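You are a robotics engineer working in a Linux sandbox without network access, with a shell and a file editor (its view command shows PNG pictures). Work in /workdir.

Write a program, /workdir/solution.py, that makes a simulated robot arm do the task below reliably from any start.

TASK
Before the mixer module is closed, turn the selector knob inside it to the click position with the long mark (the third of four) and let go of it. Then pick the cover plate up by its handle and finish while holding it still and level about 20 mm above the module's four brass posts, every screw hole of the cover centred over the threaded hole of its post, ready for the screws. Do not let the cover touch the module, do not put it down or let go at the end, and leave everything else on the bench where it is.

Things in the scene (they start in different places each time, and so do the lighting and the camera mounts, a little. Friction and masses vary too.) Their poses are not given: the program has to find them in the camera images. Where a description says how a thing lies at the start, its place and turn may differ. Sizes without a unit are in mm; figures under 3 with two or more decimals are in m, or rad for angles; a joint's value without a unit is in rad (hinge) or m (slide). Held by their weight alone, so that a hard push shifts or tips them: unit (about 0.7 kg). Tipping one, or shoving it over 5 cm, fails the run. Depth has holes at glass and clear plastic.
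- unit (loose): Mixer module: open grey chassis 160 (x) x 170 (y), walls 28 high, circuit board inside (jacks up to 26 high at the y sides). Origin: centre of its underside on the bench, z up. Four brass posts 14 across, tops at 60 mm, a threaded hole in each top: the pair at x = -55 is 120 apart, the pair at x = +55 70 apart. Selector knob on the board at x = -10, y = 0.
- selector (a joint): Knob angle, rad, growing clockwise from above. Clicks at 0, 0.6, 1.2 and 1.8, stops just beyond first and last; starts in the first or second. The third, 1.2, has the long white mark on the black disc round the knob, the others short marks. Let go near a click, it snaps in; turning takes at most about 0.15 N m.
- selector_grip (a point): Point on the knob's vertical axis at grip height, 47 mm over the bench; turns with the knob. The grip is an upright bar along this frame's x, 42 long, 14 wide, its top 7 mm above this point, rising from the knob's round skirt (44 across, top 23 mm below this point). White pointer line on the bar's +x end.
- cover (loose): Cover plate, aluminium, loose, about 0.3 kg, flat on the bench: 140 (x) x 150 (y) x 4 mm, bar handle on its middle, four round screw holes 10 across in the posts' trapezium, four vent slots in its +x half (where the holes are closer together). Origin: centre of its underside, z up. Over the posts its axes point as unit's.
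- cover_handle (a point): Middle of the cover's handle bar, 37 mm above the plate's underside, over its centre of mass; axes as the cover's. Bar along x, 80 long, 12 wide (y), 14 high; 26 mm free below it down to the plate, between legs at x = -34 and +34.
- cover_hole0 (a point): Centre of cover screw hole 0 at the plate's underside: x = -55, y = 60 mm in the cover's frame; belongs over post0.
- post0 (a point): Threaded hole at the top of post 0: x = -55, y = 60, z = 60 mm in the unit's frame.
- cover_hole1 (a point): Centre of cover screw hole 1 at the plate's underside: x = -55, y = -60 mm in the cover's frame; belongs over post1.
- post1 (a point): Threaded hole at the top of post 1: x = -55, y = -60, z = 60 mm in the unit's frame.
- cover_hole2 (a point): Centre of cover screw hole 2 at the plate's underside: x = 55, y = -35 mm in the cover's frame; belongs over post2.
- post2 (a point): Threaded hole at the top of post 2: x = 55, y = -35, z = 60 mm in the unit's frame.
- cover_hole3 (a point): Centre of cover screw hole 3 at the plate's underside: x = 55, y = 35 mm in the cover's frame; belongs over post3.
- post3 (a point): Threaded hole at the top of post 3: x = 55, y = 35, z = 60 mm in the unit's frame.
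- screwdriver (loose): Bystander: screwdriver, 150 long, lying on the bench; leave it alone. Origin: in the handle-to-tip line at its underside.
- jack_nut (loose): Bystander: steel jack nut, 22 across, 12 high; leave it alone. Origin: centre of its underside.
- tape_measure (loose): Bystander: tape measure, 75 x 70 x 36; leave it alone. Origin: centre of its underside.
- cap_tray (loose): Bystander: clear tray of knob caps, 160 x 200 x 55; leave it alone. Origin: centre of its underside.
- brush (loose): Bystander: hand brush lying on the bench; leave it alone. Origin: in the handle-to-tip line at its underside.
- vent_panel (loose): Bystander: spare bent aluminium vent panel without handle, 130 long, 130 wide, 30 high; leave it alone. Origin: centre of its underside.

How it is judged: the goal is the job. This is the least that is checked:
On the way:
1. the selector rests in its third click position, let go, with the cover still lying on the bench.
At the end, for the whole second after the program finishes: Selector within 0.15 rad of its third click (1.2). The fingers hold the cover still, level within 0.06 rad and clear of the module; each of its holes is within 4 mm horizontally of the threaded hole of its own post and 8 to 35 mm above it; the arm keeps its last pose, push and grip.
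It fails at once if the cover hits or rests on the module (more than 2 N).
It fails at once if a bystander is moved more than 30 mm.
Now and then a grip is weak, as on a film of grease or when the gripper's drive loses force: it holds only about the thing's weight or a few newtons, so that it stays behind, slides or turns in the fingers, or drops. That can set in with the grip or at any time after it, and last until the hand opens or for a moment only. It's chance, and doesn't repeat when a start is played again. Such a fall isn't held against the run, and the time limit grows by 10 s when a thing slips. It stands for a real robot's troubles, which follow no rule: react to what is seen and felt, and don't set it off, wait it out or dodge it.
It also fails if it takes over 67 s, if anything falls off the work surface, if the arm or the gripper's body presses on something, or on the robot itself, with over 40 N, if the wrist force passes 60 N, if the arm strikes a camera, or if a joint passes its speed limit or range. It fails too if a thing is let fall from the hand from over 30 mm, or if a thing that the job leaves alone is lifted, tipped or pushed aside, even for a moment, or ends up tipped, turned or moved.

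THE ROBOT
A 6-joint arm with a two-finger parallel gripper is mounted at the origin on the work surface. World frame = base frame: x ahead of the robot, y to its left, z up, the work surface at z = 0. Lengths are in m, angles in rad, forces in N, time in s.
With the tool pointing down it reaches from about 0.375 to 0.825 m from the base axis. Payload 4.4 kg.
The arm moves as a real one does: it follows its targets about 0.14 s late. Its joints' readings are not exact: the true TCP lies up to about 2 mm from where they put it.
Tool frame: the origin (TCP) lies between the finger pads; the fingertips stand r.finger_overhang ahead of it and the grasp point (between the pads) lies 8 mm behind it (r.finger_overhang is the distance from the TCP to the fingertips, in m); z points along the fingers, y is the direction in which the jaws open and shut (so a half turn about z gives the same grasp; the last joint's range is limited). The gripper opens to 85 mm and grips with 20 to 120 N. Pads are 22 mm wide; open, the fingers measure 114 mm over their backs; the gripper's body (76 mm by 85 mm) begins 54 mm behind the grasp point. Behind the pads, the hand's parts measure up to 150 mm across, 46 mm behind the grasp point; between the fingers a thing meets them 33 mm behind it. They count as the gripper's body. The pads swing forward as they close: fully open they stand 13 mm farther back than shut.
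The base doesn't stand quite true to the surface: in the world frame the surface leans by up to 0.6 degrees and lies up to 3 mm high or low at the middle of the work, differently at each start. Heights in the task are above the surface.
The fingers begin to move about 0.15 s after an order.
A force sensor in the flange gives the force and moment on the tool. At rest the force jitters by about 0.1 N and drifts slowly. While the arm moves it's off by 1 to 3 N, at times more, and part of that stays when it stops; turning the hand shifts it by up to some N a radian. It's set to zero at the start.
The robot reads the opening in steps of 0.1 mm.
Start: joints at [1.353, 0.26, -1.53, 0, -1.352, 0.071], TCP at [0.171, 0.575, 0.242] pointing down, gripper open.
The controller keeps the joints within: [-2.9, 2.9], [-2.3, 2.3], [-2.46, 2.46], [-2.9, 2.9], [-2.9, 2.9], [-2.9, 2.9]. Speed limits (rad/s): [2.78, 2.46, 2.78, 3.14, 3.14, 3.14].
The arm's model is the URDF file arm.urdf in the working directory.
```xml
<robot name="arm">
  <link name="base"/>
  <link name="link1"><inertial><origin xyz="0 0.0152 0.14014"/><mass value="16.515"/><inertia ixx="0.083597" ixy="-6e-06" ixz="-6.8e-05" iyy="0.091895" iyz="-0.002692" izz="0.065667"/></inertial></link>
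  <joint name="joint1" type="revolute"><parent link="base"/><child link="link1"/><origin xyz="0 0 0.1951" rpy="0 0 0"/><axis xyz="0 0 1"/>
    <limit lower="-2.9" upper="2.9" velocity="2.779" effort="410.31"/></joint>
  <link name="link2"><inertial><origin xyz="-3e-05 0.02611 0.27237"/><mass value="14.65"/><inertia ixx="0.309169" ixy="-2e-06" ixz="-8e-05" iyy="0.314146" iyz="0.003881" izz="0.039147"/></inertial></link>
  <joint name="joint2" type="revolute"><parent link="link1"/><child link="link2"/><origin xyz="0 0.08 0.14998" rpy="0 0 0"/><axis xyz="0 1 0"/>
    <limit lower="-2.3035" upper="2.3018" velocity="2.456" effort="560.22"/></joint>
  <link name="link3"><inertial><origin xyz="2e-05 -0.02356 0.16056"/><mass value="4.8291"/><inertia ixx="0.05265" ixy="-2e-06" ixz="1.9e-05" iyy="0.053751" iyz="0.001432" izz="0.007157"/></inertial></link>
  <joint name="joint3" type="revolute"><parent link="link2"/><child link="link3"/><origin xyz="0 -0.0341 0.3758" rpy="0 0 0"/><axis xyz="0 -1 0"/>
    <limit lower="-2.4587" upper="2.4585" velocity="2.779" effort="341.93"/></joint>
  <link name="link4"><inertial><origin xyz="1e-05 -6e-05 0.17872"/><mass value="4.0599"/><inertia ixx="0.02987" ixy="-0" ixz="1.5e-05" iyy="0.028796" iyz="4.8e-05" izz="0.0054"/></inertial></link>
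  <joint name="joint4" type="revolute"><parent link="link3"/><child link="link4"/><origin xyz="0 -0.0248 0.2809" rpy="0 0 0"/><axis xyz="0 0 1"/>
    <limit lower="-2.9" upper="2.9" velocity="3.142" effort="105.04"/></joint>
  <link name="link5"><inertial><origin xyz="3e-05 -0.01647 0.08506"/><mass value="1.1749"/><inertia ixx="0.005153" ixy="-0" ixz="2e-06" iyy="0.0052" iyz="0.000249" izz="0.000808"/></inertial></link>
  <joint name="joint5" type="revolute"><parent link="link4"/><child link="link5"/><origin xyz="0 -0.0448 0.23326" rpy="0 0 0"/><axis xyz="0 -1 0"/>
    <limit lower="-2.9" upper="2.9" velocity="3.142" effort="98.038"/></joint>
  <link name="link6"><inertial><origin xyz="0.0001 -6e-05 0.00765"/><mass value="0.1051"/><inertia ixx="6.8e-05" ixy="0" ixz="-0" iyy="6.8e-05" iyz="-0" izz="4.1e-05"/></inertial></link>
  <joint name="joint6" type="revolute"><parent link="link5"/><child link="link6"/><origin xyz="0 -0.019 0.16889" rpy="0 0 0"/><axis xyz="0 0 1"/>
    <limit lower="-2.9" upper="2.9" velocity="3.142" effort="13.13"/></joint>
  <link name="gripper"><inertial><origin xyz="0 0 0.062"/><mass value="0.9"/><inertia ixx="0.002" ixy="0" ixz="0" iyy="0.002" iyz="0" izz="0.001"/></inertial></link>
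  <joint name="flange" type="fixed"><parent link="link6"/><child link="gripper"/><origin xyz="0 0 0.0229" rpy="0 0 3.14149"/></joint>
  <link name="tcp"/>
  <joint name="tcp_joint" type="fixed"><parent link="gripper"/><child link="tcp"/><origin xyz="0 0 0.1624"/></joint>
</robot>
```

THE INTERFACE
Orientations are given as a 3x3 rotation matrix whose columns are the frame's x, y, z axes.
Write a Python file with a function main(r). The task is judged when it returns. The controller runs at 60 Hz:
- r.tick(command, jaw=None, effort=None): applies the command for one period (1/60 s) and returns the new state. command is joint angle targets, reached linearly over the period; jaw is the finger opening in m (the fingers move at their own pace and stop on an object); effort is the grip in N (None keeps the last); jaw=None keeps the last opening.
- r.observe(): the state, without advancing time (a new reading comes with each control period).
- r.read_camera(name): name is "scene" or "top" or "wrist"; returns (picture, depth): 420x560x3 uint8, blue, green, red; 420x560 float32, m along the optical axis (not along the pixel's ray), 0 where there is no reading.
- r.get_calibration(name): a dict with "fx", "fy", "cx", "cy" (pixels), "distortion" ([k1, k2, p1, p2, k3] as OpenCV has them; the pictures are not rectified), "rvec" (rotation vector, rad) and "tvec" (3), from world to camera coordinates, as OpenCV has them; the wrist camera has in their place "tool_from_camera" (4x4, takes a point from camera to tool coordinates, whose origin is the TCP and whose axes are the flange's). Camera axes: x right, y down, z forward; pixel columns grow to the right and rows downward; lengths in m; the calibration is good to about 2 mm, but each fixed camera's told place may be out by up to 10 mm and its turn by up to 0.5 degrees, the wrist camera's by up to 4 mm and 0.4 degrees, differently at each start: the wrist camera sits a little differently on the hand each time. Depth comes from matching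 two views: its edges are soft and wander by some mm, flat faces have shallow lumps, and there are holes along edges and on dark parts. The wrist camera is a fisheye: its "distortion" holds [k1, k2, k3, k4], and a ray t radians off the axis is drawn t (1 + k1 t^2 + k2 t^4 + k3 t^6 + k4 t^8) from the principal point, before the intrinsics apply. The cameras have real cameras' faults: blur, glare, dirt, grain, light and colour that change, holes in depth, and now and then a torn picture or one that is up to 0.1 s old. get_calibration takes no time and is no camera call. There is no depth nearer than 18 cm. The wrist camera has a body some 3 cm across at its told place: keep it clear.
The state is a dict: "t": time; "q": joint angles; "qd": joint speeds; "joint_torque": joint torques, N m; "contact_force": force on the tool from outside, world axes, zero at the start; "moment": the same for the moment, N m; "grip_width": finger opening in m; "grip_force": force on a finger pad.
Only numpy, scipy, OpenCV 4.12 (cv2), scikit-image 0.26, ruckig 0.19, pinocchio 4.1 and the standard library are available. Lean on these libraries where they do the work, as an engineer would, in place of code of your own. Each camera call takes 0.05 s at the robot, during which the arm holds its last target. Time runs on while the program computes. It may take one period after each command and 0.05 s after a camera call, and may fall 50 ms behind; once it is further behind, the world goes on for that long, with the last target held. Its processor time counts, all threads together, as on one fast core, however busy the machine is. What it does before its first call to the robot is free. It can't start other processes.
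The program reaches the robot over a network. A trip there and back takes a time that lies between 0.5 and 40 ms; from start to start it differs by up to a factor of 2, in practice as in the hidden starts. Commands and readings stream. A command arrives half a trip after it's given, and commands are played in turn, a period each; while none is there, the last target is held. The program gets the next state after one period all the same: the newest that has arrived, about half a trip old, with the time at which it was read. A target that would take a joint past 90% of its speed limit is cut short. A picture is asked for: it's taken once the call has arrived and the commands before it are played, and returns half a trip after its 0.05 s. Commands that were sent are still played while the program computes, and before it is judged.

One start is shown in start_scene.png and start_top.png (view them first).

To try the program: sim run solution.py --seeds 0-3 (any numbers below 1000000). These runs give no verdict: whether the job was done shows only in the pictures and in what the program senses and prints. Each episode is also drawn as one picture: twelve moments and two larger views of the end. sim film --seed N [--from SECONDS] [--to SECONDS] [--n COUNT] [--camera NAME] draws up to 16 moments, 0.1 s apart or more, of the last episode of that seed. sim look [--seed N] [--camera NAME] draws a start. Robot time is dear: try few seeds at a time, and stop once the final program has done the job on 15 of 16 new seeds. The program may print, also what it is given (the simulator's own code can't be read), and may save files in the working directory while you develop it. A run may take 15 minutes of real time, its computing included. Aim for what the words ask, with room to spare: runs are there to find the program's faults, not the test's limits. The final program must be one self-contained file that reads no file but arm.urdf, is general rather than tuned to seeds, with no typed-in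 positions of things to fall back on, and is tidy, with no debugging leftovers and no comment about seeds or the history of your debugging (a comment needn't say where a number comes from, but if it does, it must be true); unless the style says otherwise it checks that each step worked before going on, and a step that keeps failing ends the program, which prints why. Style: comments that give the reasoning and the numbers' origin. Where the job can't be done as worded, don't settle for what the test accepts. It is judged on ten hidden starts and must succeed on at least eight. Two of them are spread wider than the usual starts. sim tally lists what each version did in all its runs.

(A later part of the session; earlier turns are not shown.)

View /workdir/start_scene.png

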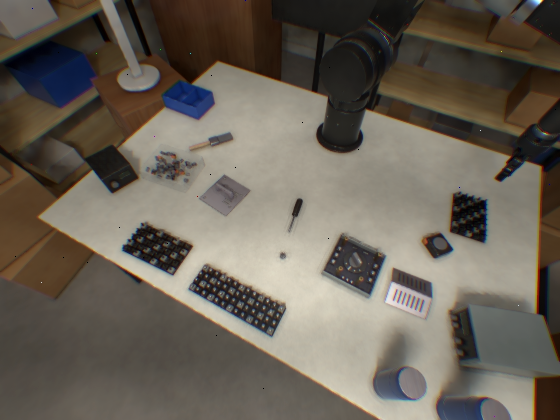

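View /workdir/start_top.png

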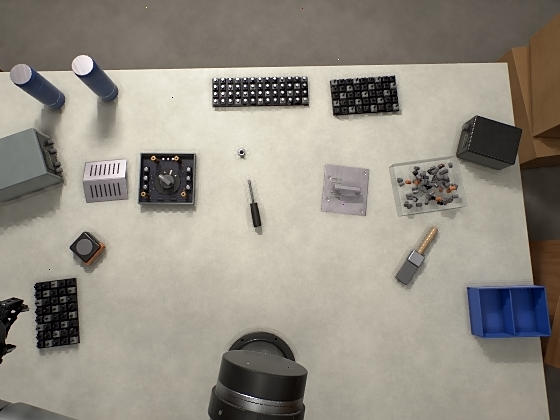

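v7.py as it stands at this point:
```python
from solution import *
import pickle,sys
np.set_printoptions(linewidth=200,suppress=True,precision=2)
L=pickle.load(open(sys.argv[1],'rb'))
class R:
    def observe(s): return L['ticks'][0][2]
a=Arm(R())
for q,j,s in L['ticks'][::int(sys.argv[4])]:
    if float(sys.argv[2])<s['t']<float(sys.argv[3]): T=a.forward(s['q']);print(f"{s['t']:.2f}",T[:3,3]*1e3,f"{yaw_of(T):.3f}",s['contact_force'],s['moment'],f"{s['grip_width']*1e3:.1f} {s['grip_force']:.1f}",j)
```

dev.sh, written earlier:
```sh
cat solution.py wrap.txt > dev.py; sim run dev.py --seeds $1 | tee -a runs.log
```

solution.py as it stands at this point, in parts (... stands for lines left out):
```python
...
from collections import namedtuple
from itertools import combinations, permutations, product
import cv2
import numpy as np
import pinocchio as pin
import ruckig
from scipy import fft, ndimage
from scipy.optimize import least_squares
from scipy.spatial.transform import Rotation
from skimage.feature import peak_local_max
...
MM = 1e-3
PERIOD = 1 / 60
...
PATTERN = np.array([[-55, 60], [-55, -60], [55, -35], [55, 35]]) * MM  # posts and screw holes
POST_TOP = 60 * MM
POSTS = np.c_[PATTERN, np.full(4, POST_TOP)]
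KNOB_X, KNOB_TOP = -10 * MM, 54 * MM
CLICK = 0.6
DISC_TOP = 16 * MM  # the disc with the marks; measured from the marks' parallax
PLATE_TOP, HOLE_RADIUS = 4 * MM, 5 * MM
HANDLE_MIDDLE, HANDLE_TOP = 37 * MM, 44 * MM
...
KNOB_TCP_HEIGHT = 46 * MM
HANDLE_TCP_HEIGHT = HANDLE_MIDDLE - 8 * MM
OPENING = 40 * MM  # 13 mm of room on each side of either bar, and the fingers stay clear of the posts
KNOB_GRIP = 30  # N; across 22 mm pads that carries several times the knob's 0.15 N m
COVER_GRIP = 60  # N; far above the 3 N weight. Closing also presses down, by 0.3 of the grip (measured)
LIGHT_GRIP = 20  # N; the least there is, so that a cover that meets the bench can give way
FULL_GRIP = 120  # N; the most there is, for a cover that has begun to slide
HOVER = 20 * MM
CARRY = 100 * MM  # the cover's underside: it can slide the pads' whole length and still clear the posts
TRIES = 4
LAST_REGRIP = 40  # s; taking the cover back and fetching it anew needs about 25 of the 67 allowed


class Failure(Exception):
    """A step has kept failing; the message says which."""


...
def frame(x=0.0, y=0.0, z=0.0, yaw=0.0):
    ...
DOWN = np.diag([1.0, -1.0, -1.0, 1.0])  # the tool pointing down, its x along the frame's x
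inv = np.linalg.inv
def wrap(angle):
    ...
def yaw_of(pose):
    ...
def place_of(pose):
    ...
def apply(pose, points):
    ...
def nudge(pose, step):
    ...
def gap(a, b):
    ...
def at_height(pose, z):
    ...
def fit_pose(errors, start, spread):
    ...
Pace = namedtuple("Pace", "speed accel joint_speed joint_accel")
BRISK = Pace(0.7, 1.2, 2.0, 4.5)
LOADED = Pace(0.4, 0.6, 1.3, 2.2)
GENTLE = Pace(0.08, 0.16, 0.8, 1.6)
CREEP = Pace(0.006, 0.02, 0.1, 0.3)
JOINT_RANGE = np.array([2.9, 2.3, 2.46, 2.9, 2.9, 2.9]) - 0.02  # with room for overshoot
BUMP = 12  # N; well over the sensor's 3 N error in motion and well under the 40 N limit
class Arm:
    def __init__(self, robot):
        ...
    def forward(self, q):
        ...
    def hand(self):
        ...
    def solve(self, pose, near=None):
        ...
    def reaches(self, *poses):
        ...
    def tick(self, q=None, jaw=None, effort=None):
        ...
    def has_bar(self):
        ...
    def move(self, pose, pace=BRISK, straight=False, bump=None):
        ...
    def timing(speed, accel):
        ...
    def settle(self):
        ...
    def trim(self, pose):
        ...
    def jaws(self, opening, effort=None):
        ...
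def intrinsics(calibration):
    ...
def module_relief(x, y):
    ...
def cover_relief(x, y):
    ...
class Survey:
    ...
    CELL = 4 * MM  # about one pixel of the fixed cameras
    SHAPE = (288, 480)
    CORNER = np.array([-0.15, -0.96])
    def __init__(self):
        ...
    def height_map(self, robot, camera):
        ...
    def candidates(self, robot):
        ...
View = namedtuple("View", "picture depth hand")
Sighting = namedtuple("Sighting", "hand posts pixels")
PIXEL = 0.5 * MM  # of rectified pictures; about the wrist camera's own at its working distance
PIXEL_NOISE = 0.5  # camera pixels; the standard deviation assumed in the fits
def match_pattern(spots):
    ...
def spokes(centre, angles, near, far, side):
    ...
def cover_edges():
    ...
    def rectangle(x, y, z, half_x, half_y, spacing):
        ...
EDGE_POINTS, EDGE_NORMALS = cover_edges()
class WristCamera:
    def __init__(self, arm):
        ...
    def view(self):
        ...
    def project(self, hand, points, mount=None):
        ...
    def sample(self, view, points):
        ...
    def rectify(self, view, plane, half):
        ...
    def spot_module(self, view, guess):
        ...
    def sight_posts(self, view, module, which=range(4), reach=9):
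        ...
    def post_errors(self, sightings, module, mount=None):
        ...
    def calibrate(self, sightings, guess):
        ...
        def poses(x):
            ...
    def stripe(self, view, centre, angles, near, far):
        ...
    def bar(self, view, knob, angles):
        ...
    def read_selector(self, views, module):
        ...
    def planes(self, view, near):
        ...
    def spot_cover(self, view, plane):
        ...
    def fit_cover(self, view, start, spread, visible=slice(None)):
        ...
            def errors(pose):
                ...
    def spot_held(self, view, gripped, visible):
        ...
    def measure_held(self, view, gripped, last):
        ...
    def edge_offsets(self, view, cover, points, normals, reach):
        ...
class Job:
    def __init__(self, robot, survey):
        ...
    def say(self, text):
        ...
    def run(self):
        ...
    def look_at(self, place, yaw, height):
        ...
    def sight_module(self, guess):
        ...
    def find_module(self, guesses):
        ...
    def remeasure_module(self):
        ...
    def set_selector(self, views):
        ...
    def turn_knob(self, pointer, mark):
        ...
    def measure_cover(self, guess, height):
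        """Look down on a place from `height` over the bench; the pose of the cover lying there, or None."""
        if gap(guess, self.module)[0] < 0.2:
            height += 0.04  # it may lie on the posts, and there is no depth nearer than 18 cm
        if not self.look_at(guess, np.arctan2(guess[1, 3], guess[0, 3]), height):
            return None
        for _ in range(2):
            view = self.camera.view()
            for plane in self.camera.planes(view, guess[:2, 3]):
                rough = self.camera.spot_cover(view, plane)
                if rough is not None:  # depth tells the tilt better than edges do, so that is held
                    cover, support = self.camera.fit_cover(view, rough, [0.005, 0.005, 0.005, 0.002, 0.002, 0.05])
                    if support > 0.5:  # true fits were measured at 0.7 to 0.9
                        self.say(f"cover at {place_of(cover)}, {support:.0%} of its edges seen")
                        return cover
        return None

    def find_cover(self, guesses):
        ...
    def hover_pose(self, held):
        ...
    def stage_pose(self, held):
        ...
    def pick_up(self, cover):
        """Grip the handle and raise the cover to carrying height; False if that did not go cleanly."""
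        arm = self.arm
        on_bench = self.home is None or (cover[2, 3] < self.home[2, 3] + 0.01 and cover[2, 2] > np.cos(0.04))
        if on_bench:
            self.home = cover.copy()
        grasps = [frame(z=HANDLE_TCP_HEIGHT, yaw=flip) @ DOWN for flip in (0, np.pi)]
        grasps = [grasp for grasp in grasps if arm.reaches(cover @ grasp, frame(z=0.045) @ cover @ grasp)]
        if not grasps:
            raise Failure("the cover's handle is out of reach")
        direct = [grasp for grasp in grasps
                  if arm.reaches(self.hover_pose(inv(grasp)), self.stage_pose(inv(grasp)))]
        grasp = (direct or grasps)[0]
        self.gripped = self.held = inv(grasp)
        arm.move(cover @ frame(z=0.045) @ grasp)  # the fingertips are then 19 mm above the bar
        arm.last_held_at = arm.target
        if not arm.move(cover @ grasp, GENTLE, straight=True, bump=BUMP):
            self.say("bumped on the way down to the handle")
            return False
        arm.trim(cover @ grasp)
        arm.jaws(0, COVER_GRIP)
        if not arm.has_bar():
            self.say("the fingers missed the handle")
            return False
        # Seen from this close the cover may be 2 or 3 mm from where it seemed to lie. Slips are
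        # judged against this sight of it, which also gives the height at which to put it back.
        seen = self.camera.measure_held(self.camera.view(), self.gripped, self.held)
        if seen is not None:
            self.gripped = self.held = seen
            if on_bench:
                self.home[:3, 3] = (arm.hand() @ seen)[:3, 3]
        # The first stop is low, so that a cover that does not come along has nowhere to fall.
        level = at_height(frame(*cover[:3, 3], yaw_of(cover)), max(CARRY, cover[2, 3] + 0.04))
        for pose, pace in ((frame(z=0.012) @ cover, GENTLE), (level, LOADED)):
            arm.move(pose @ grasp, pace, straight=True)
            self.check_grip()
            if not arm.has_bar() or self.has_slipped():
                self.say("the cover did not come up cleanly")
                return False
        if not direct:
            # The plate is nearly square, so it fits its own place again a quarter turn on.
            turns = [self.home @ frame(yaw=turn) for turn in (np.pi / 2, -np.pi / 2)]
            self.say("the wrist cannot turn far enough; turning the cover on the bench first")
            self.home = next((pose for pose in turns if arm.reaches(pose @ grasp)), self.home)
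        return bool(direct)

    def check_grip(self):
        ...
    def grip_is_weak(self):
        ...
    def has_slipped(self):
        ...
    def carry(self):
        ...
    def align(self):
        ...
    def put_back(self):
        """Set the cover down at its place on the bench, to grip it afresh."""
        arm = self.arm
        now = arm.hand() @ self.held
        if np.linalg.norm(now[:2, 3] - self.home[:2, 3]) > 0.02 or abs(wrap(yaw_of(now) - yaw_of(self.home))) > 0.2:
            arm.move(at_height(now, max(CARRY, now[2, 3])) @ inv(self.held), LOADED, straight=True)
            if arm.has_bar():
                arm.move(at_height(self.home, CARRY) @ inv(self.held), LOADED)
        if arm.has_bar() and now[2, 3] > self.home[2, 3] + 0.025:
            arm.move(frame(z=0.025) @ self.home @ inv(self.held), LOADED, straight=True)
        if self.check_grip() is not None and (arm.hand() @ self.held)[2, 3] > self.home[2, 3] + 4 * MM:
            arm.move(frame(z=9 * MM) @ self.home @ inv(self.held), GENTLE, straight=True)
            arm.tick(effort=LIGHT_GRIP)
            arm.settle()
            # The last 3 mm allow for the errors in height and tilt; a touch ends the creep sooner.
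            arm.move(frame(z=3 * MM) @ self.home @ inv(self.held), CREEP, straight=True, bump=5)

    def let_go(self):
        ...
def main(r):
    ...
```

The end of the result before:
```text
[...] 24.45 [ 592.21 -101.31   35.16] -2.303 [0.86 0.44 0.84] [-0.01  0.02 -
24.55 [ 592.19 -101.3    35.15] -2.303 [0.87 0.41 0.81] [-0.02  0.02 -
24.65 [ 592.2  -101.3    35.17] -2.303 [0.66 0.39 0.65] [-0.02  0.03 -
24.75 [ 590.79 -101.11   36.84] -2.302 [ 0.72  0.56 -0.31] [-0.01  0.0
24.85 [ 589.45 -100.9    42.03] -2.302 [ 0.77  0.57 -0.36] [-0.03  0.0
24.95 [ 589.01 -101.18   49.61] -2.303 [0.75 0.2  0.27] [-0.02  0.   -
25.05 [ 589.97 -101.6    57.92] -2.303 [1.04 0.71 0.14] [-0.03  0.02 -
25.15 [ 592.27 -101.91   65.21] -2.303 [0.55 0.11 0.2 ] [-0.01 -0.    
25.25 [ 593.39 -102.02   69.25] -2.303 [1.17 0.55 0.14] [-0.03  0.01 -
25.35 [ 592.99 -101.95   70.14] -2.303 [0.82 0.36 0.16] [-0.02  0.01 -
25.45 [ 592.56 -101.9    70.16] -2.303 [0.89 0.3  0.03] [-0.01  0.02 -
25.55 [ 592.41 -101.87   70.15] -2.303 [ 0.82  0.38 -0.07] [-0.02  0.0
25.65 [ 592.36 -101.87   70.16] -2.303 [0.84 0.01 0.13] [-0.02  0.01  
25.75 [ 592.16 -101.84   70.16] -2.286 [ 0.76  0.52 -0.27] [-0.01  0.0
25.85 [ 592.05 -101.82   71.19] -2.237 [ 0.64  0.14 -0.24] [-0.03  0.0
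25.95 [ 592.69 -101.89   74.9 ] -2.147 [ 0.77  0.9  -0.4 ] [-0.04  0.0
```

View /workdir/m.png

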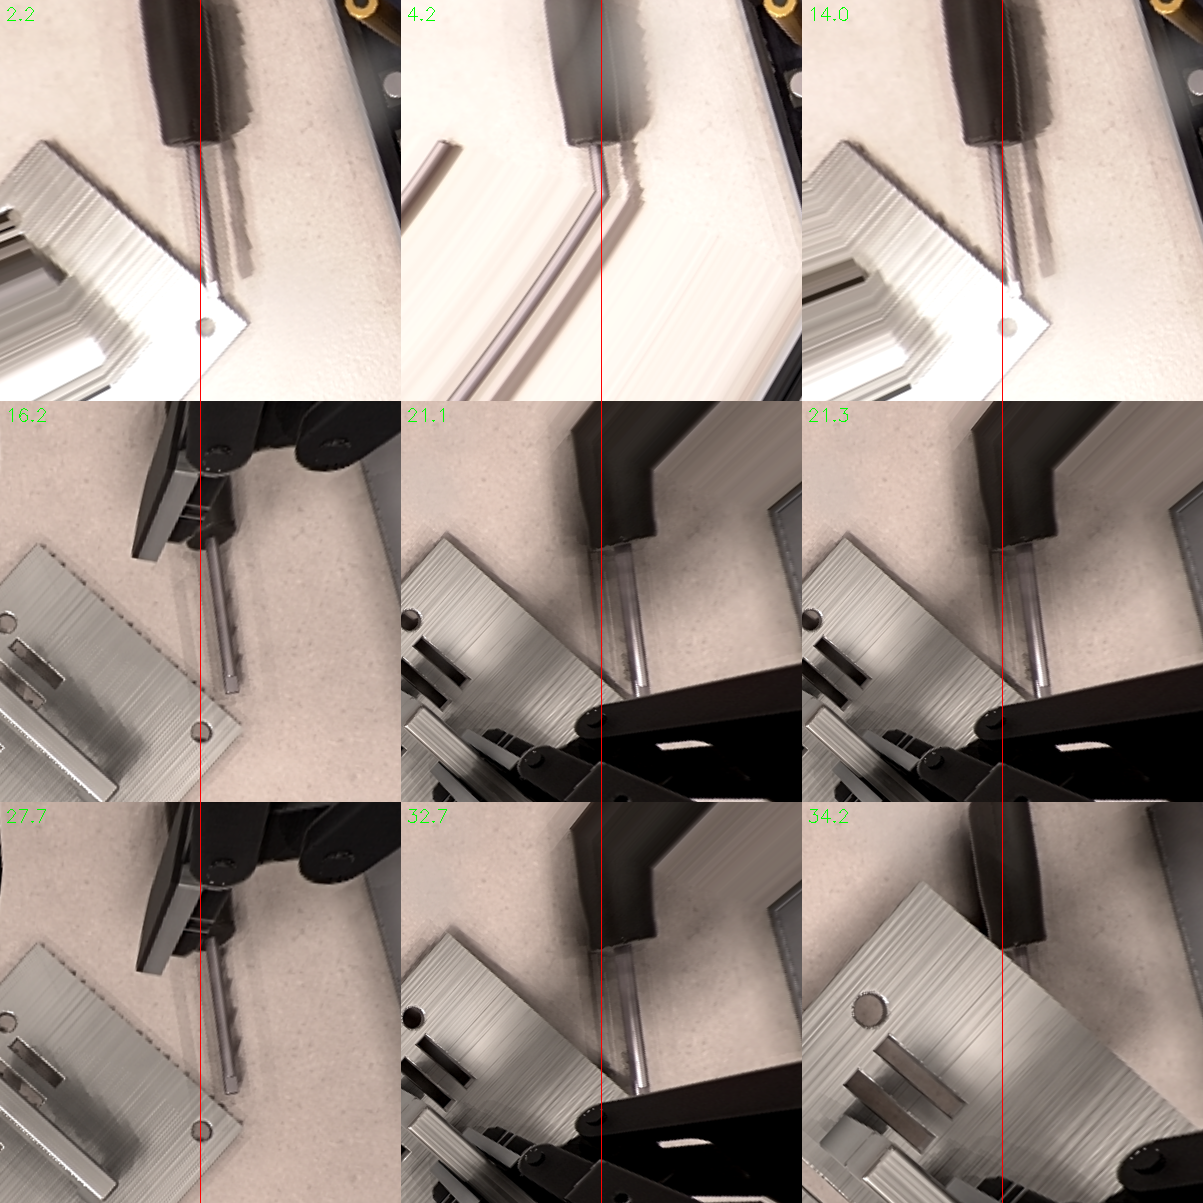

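```bash
cd /workdir; python3 v7.py d/r_1799216091.954.pkl 31.7 33.6 3 | cut -c1-80; sim film --seed 25 --from 32.6 --to 33.5 --n 9 --camera wrist
```

```text
31.72 [ 592.37 -100.52   28.16] -2.301 [ 2.66  1.2  15.7 ] [ 0.04 -0.4  -0.02] 1
31.77 [ 592.35 -100.52   28.16] -2.301 [ 2.8   1.13 15.81] [ 0.04 -0.4  -0.03] 1
31.82 [ 592.36 -100.51   28.16] -2.301 [ 2.8   1.01 15.74] [ 0.03 -0.39 -0.02] 1
31.87 [ 592.35 -100.52   28.16] -2.301 [ 2.67  1.08 15.75] [ 0.03 -0.39 -0.03] 1
31.92 [ 592.35 -100.53   28.15] -2.301 [ 2.78  0.99 15.82] [ 0.04 -0.41 -0.02] 1
31.97 [ 592.36 -100.51   28.16] -2.301 [ 2.66  1.2  15.69] [ 0.04 -0.4  -0.02] 1
32.02 [ 592.36 -100.51   28.16] -2.301 [ 2.81  0.89 15.63] [ 0.03 -0.39 -0.02] 1
32.07 [ 592.31 -100.51   28.22] -2.301 [ 0.49  0.71 -1.81] [-0.09 -0.04 -0.02] 1
32.12 [ 592.13 -100.48   28.71] -2.301 [ 1.09  0.07 -2.88] [-0.02 -0.07 -0.  ] 1
32.17 [ 590.96 -100.36   29.73] -2.301 [ 0.85 -0.02 -3.41] [-0.02  0.04 -0.02] 1
32.22 [ 590.36 -100.28   31.35] -2.301 [ 0.64  0.38 -3.07] [-0.02  0.05 -0.02] 1
32.27 [ 590.38 -100.28   33.37] -2.301 [ 0.9   0.16 -3.23] [-0.01  0.02 -0.03] 1
32.32 [ 590.69 -100.31   35.5 ] -2.301 [ 1.04  0.   -2.96] [-0.01  0.01 -0.01] 1
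32.37 [ 591.09 -100.35   37.37] -2.301 [ 0.61 -0.31 -2.82] [-0.01 -0.01 -0.  ] 1
32.42 [ 591.44 -100.38   38.78] -2.301 [ 0.6   0.25 -2.78] [-0.02  0.   -0.01] 1
32.47 [ 591.6  -100.4    39.58] -2.301 [ 0.71  0.44 -2.83] [-0.01 -0.01 -0.01] 1
32.52 [ 591.54 -100.39   39.82] -2.301 [ 0.78  0.38 -2.77] [-0.02 -0.   -0.02] 1
32.57 [ 591.4  -100.38   39.81] -2.301 [ 0.92  0.4  -3.04] [-0.02 -0.   -0.01] 1
32.62 [ 591.31 -100.37   39.82] -2.301 [ 0.56  0.45 -2.96] [-0.03  0.   -0.01] 1
32.67 [ 591.24 -100.35   39.81] -2.301 [ 0.62  0.37 -2.74] [-0.01  0.01 -0.01] 1
32.77 [ 591.12 -100.34   39.8 ] -2.301 [ 0.58  0.46 -3.13] [-0.03  0.01 -0.02] 1
32.82 [ 591.09 -100.34   39.81] -2.301 [ 0.79  0.38 -2.86] [-0.02  0.01 -0.02] 1
32.87 [ 590.98 -100.33   39.81] -2.301 [ 0.75  0.4  -2.88] [-0.02  0.   -0.  ] 1
32.92 [ 590.62 -100.29   39.82] -2.301 [ 0.99  0.16 -2.81] [-0.02 -0.01  0.  ] 1
32.97 [ 589.84 -100.21   39.88] -2.301 [ 0.76  0.39 -3.49] [-0.02  0.   -0.  ] 1
33.02 [ 588.77 -100.09   40.61] -2.302 [ 0.84  0.32 -4.09] [-0.03 -0.01 -0.01] 1
33.07 [587.85 -99.98  42.84] -2.302 [ 0.77  0.3  -4.05] [-0.01  0.01 -0.03] 10.9
33.12 [587.58 -99.95  47.26] -2.303 [ 0.45  0.22 -4.15] [-0.02  0.03 -0.01] 10.9
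33.17 [587.89 -99.96  53.98] -2.303 [ 0.37  0.4  -5.14] [-0.02  0.01 -0.01] 10.9
33.22 [ 588.68 -100.02   62.82] -2.304 [ 0.21  0.51 -4.19] [-0.02  0.02 -0.01] 1
33.27 [ 589.81 -100.12   73.31] -2.305 [ 0.21  0.34 -3.93] [-0.02  0.01 -0.02] 1
33.32 [ 591.09 -100.18   84.73] -2.306 [ 0.5   0.22 -3.33] [-0.05  0.01 -0.01] 1
33.37 [ 592.41 -100.11   96.3 ] -2.306 [ 0.5   0.56 -3.  ] [ 0.02  0.02 -0.01] 1
33.42 [ 593.6  -100.37  107.2 ] -2.305 [ 0.56  0.47 -2.77] [-0.04  0.01 -0.01] 1
33.47 [ 594.53 -100.41  116.56] -2.303 [ 1.45  0.27 -2.08] [-0.03  0.01 -0.  ] 1
33.52 [ 595.07 -100.26  123.78] -2.303 [ 0.84  0.44 -1.65] [-0.01  0.02 -0.01] 1
33.57 [ 595.17 -100.11  128.62] -2.302 [ 1.18  0.47 -1.64] [-0.01  0.02 -0.02] 1
picture: /workdir/pics/part_9_25.png
```

```bash
cd /workdir; python3 - <<'E'
s=open('solution.py').read()
def rep(a,b):
    global s
    assert s.count(a)==1,a
    s=s.replace(a,b)
rep("CREEP =","SLOW = Pace(0.035, 0.04, 0.3, 0.5)\nCREEP =")
rep("""        # The first stop is low, so that a cover that does not come along has nowhere to fall.
""","""        # A quick start sways the hand sideways by up to 5 mm (measured), and other things may lie
        # that close to the plate: so go slowly until it is above the low ones, and check the grip there.
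""")
rep("((frame(z=0.012) @ cover, GENTLE), (level, LOADED))","((frame(z=LOW) @ cover, SLOW), (level, GENTLE))")
rep("TRIES = 4\n","LOW = 24 * MM  # the cover's underside: above a lying tool's shaft, and a fall from there is under 30 mm\nTRIES = 4\n")
rep("""        if arm.has_bar() and now[2, 3] > self.home[2, 3] + 0.025:
            arm.move(frame(z=0.025) @ self.home @ inv(self.held), LOADED, straight=True)
""","""        if arm.has_bar() and now[2, 3] > self.home[2, 3] + LOW + 3 * MM:
            arm.move(frame(z=LOW) @ self.home @ inv(self.held), GENTLE, straight=True)
""")
rep("frame(z=9 * MM) @ self.home @ inv(self.held), GENTLE","frame(z=8 * MM) @ self.home @ inv(self.held), SLOW")
rep("LAST_REGRIP = 40  # s; taking the cover back and fetching it anew needs about 25","LAST_REGRIP = 38  # s; taking the cover back and fetching it anew needs about 27")
rep("measured at 0.7 to 0.9","measured at about 0.65 to 0.95")
open('solution.py','w').write(s)
E
sh dev.sh 25; python3 v7.py $(ls d/r_* | tail -1) 19.8 24.5 6 | cut -c1-60; sim tally | tail -1
```

```text
seed 25: ran (30.64 s, 0.41 s of it while the program computed)
  peaks (forces smoothed over 0.04 s; joint_speed as a share of its limit): {'wrist_N': 15.54, 'joint_speed': 0.63}
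  printed:
      6.5 s  module at (474, 156, 0) mm, its posts fit to 0.15 px
      6.5 s  selector reads 0.61 rad
     14.2 s  selector reads 1.20 rad
     16.3 s  cover at (593, -100, -1) mm, 89% of its edges seen
     20.2   held [-0.2, 0.2, 0.4, 1.7, -12.2, 4.7] 60 0.010918
     22.3   held [-0.3, -0.1, 0.0, -1.3, -2.8, -4.1] 48 0.011130000000000001
     24.2   held [-0.3, -0.1, -0.0, -1.8, -2.3, -4.0] 48 0.011130000000000001
     27.3   held [-0.1, -0.2, 0.0, -0.7, -2.5, -3.2] 48 0.011130000000000001
     27.3 s  the far posts put the module 0.1 mm from before
     28.9   held [0.0, -0.2, 0.1, -0.0, -4.1, -3.5] 48 0.011130000000000001
     29.1   held [0.0, -0.2, 0.1, 0.1, -4.0, -3.5] 48 0.011130000000000001
     29.3   held [0.0, -0.2, 0.1, 0.1, -4.5, -3.7] 48 0.011130000000000001
     29.3 s  done: holes within 0.5 mm of their posts, 19.8 to 20.2 mm above them
    LOG d/r_1799216801.292.pkl
seed 25 drawn, picture: /workdir/pics/film_55_25.png
1 run
19.89 [ 593.34 -100.73   28.16] -2.303 [0.58 0.68 0.18] [-0.
19.99 [ 593.33 -100.73   28.14] -2.303 [0.56 0.53 0.58] [-0.
20.09 [ 593.44 -100.74   28.24] -2.303 [ 3.5   0.58 14.54] [
20.25 [ 593.35 -100.73   28.15] -2.303 [1.53 0.26 4.64] [-0.
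20.35 [ 593.35 -100.73   28.16] -2.303 [1.36 0.03 2.56] [-0.
20.45 [ 593.35 -100.73   28.16] -2.303 [1.16 0.15 2.79] [-0.
20.55 [ 593.32 -100.73   28.13] -2.303 [ 1.26  0.05 -0.24] [
20.65 [ 593.33 -100.73   28.13] -2.303 [ 1.3   0.27 -0.06] [
20.75 [ 593.32 -100.73   28.13] -2.303 [ 1.28  0.27 -0.02] [
20.85 [ 593.22 -100.71   28.21] -2.303 [ 1.67  0.04 -2.6 ] [
20.95 [ 591.78 -100.56   29.67] -2.303 [ 0.36  0.13 -3.23] [
21.05 [ 591.68 -100.53   32.98] -2.302 [ 0.73  0.38 -2.95] [
21.15 [ 591.9  -100.54   37.09] -2.302 [ 0.48  0.4  -3.4 ] [
21.25 [ 591.88 -100.53   40.72] -2.302 [ 0.72  0.82 -3.02] [
21.35 [ 591.49 -100.49   43.33] -2.302 [ 0.5   0.18 -3.34] [
21.45 [ 590.83 -100.41   44.99] -2.302 [ 1.07  0.42 -3.41] [
21.55 [ 590.38 -100.37   46.31] -2.302 [ 0.49  0.34 -3.6 ] [
21.65 [ 591.43 -100.47   48.35] -2.302 [ 0.43  0.65 -3.55] [
21.75 [ 592.7  -100.59   50.35] -2.302 [ 0.61  0.13 -3.14] [
21.85 [ 593.17 -100.64   51.5 ] -2.303 [ 0.39  0.29 -2.83] [
21.95 [ 593.16 -100.64   51.9 ] -2.303 [ 0.43  0.18 -3.27] [
22.05 [ 593.12 -100.63   51.93] -2.303 [ 0.46  0.39 -3.25] [
22.15 [ 593.1  -100.63   51.93] -2.303 [ 0.52  0.31 -3.32] [
22.30 [ 593.1  -100.63   51.94] -2.303 [ 0.31  0.31 -3.27] [
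22.40 [ 593.13 -100.33   51.93] -2.302 [ 0.56  0.14 -3.26] [
22.50 [592.97 -99.99  51.94] -2.302 [ 0.75  0.47 -3.53] [-0.
22.60 [592.51 -99.89  52.67] -2.302 [ 0.45  0.52 -2.95] [-0.
22.70 [592.24 -99.86  55.3 ] -2.302 [ 0.35  0.13 -3.39] [-0.
22.80 [592.92 -99.91  60.52] -2.302 [ 0.57  0.4  -3.25] [-0.
22.90 [593.39 -99.95  67.37] -2.303 [ 0.96  0.24 -3.36] [-0.
23.00 [593.51 -99.53  75.17] -2.303 [ 0.69  0.22 -3.86] [-0.
23.10 [593.59 -98.97  83.36] -2.303 [ 1.15  0.29 -3.65] [-0.
23.20 [593.6  -99.25  91.51] -2.303 [ 0.62  0.04 -3.36] [-0.
23.30 [593.45 -99.64  99.3 ] -2.302 [ 1.25  0.46 -3.24] [-0.
23.40 [593.24 -99.83 106.84] -2.302 [ 0.55 -0.16 -3.11] [-0.
23.50 [593.22 -99.95 114.13] -2.302 [ 0.6   0.53 -2.76] [-0.
23.60 [ 593.39 -100.02  120.48] -2.302 [ 0.78  0.5  -2.49] [
23.70 [ 593.48 -100.07  125.15] -2.302 [ 0.49  0.64 -3.02] [
23.80 [ 593.36 -100.08  127.85] -2.302 [ 0.62  0.75 -3.22] [
23.90 [ 593.15 -100.09  128.79] -2.302 [ 0.55  0.68 -3.12] [
24.00 [ 592.93 -100.09  128.81] -2.302 [ 0.49  0.61 -3.28] [
24.10 [ 592.87 -100.1   128.8 ] -2.302 [ 0.61  0.49 -3.39] [
24.25 [ 592.86 -100.11  128.8 ] -2.302 [ 0.61  0.44 -3.5 ] [
24.35 [ 592.87 -100.1   128.82] -2.302 [ 0.69  0.42 -3.15] [
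24.45 [592.95 -99.6  128.83] -2.298 [ 0.62  0.06 -3.63] [-0.
The program as it stands hasn't run.
```

```bash
cd /workdir; sim run solution.py --seeds 200-215 | tee -a runs.log | grep -v "posts fit\|printed\|drawn\|far posts put\|reads [-0]"; sim tally | tail -3
```

```text
seed 200: ran (30.69 s, 0.37 s of it while the program computed)
  peaks (forces smoothed over 0.04 s; joint_speed as a share of its limit): {'wrist_N': 14.27, 'joint_speed': 0.63}
     14.8 s  selector reads 1.20 rad
     16.7 s  cover at (605, 251, -1) mm, 89% of its edges seen
     29.4 s  done: holes within 0.1 mm of their posts, 19.9 to 20.2 mm above them
seed 201: ran (31.17 s, 0.22 s of it while the program computed)
  peaks (forces smoothed over 0.04 s; joint_speed as a share of its limit): {'wrist_N': 16.69, 'joint_speed': 0.63}
     15.2 s  selector reads 1.19 rad
     17.7 s  cover at (491, 261, -1) mm, 94% of its edges seen
     29.9 s  done: holes within 0.4 mm of their posts, 20.3 to 20.7 mm above them
seed 202: ran (31.37 s, 0.41 s of it while the program computed)
  peaks (forces smoothed over 0.04 s; joint_speed as a share of its limit): {'wrist_N': 17.58, 'joint_speed': 0.63}
     15.3 s  selector reads 1.20 rad
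     17.2 s  cover at (499, -176, -3) mm, 87% of its edges seen
     30.1 s  done: holes within 0.2 mm of their posts, 20.0 to 20.4 mm above them
seed 203: ran (30.56 s, 0.33 s of it while the program computed)
  peaks (forces smoothed over 0.04 s; joint_speed as a share of its limit): {'wrist_N': 22.57, 'joint_speed': 0.63}
     15.0 s  selector reads 1.20 rad
     17.0 s  cover at (549, -271, -0) mm, 84% of its edges seen
     29.3 s  done: holes within 0.3 mm of their posts, 20.2 to 20.7 mm above them
seed 204: ran (31.72 s, 0.38 s of it while the program computed)
  peaks (forces smoothed over 0.04 s; joint_speed as a share of its limit): {'wrist_N': 15.83, 'joint_speed': 0.63}
     15.5 s  selector reads 1.19 rad
     17.4 s  cover at (456, -228, -1) mm, 85% of its edges seen
     30.4 s  done: holes within 1.2 mm of their posts, 20.0 to 20.3 mm above them
seed 205: ran (29.66 s, 0.18 s of it while the program computed)
  peaks (forces smoothed over 0.04 s; joint_speed as a share of its limit): {'wrist_N': 17.3, 'joint_speed': 0.63}
     14.3 s  selector reads 1.19 rad
     16.5 s  cover at (532, -130, -1) mm, 78% of its edges seen
     28.4 s  done: holes within 0.2 mm of their posts, 20.0 to 20.2 mm above them
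seed 206: ran (29.21 s, 0.23 s of it while the program computed)
  peaks (forces smoothed over 0.04 s; joint_speed as a share of its limit): {'wrist_N': 15.81, 'joint_speed': 0.63}
     13.8 s  selector reads 1.20 rad
     15.7 s  cover at (626, -205, -2) mm, 89% of its edges seen
     27.9 s  done: holes within 0.3 mm of their posts, 19.8 to 20.9 mm above them
seed 207: ran (30.46 s, 0.17 s of it while the program computed)
  peaks (forces smoothed over 0.04 s; joint_speed as a share of its limit): {'wrist_N': 16.06, 'joint_speed': 0.63}
     14.5 s  selector reads 1.20 rad
     17.0 s  cover at (556, 297, -0) mm, 81% of its edges seen
     29.2 s  done: holes within 0.2 mm of their posts, 20.3 to 20.5 mm above them
seed 208: ran (30.02 s, 0.27 s of it while the program computed)
  peaks (forces smoothed over 0.04 s; joint_speed as a share of its limit): {'wrist_N': 15.29, 'joint_speed': 0.63}
     14.6 s  selector reads 1.20 rad
     16.5 s  cover at (601, -106, -0) mm, 87% of its edges seen
     28.7 s  done: holes within 0.4 mm of their posts, 20.7 to 20.9 mm above them
seed 209: ran (31.53 s, 0.35 s of it while the program computed)
  peaks (forces smoothed over 0.04 s; joint_speed as a share of its limit): {'wrist_N': 15.75, 'joint_speed': 0.63}
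     14.9 s  selector reads 1.19 rad
     17.3 s  cover at (634, 172, -0) mm, 83% of its edges seen
     30.2 s  done: holes within 0.1 mm of their posts, 19.6 to 20.4 mm above them
seed 210: ran (48.48 s, 0.33 s of it while the program computed)
  peaks (forces smoothed over 0.04 s; joint_speed as a share of its limit): {'wrist_N': 21.89, 'joint_speed': 0.63}
     14.8 s  selector reads 1.20 rad
     17.3 s  cover at (540, 346, -4) mm, 81% of its edges seen
     25.2 s  the cover did not come up cleanly
     34.4 s  cover at (540, 345, -4) mm, 78% of its edges seen
     47.2 s  done: holes within 0.0 mm of their posts, 20.1 to 20.4 mm above them
seed 211: ran (29.27 s, 0.31 s of it while the program computed)
  peaks (forces smoothed over 0.04 s; joint_speed as a share of its limit): {'wrist_N': 17.43, 'joint_speed': 0.63}
     15.0 s  selector reads 1.20 rad
     16.8 s  cover at (563, 238, 1) mm, 79% of its edges seen
     28.0 s  done: holes within 0.3 mm of their posts, 20.0 to 20.6 mm above them
seed 212: ran (30.27 s, 0.22 s of it while the program computed)
  peaks (forces smoothed over 0.04 s; joint_speed as a share of its limit): {'wrist_N': 17.28, 'joint_speed': 0.63}
     14.4 s  selector reads 1.19 rad
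     16.6 s  cover at (575, 160, 2) mm, 81% of its edges seen
     29.0 s  done: holes within 0.2 mm of their posts, 20.0 to 20.2 mm above them
seed 213: ran (30.02 s, 0.33 s of it while the program computed)
  peaks (forces smoothed over 0.04 s; joint_speed as a share of its limit): {'wrist_N': 19.3, 'joint_speed': 0.63}
     14.7 s  selector reads 1.20 rad
     16.6 s  cover at (481, 179, 0) mm, 86% of its edges seen
     28.7 s  done: holes within 0.2 mm of their posts, 19.5 to 20.1 mm above them
seed 214: ran (29.58 s, 0.36 s of it while the program computed)
  peaks (forces smoothed over 0.04 s; joint_speed as a share of its limit): {'wrist_N': 15.59, 'joint_speed': 0.63}
     14.0 s  selector reads 1.21 rad
     15.9 s  cover at (509, -150, -3) mm, 77% of its edges seen
     28.3 s  done: holes within 0.2 mm of their posts, 20.5 to 20.5 mm above them
seed 215: ran (29.1 s, 0.46 s of it while the program computed)
  peaks (forces smoothed over 0.04 s; joint_speed as a share of its limit): {'wrist_N': 16.3, 'joint_speed': 0.63}
     14.4 s  selector reads 1.19 rad
     16.5 s  cover at (515, -141, -2) mm, 88% of its edges seen
     27.8 s  done: holes within 0.2 mm of their posts, 19.9 to 20.5 mm above them
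16 run
version 9, solution.py: 16 runs, on seeds 100-115; peak wrist force 30 N, highest fall 1 mm, largest shift of a thing to be left alone 0 mm
version 10, dev.py: 1 runs, on seeds 25; peak wrist force 16 N, highest fall 0 mm, largest shift of a thing to be left alone 0 mm
version 11, solution.py as it stands: 16 runs, on seeds 200-215; peak wrist force 23 N, highest fall 0 mm, largest shift of a thing to be left alone 0 mm
```

```bash
cd /workdir; python3 -c "
import cv2,glob,numpy as np
f=sorted(glob.glob('pics/film_*_2[01][0-9].png'));print(len(f))
im=[cv2.imread(x)[760:1080,90:540] for x in f]
cv2.imwrite('m.png',np.vstack([np.hstack(im[i:i+4]) for i in range(0,16,4)]))"; rm -rf d __pycache__ base.py probe.py dev.py dev2.py dev.sh wrap.txt t[0-9].py v[0-9].py m1.png; awk 'length>120' solution.py; grep -n "seed\|pickle" solution.py; ls
```

View /workdir/m.png

```text
16
arm.urdf
m.png
pics
runs.log
solution.py
start_scene.png
start_top.png
```

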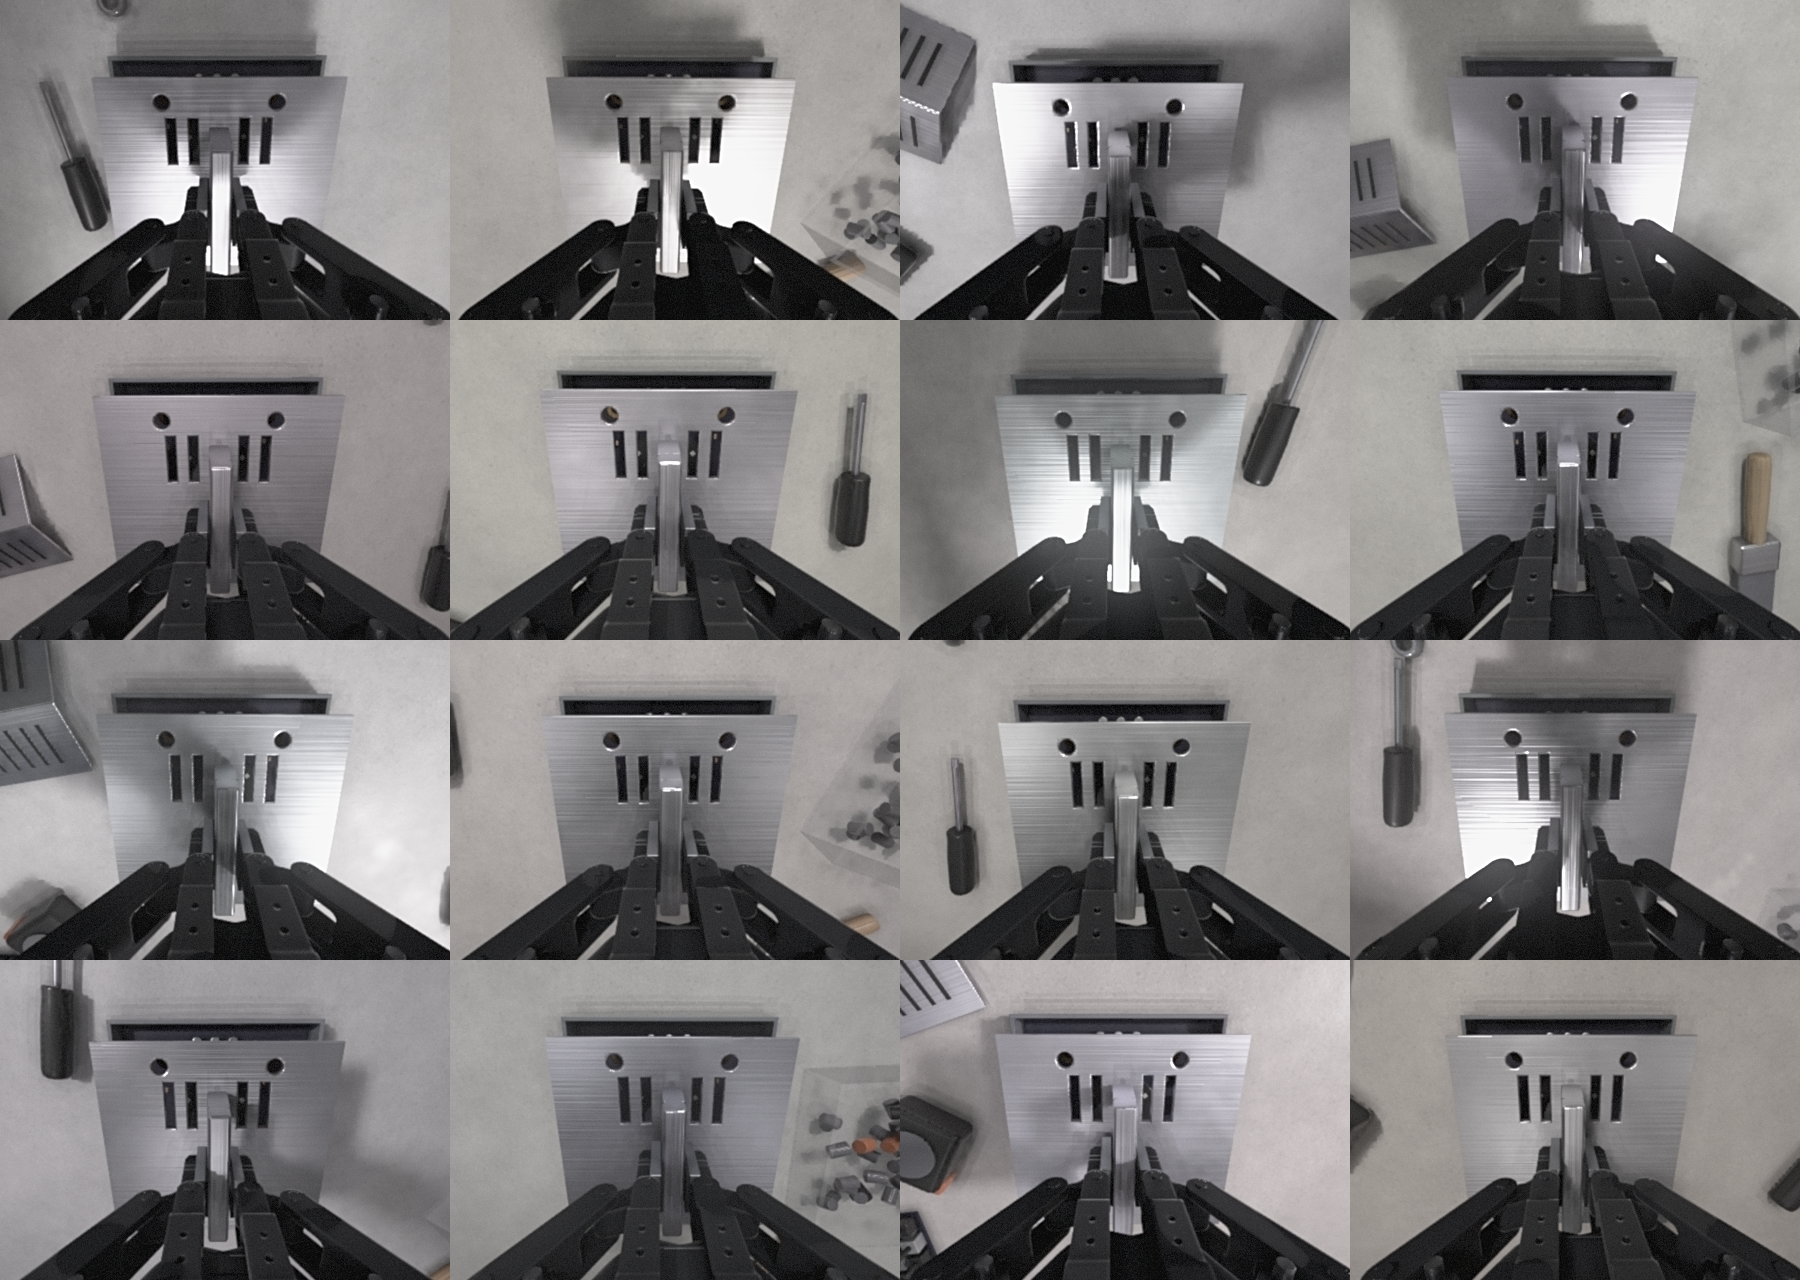

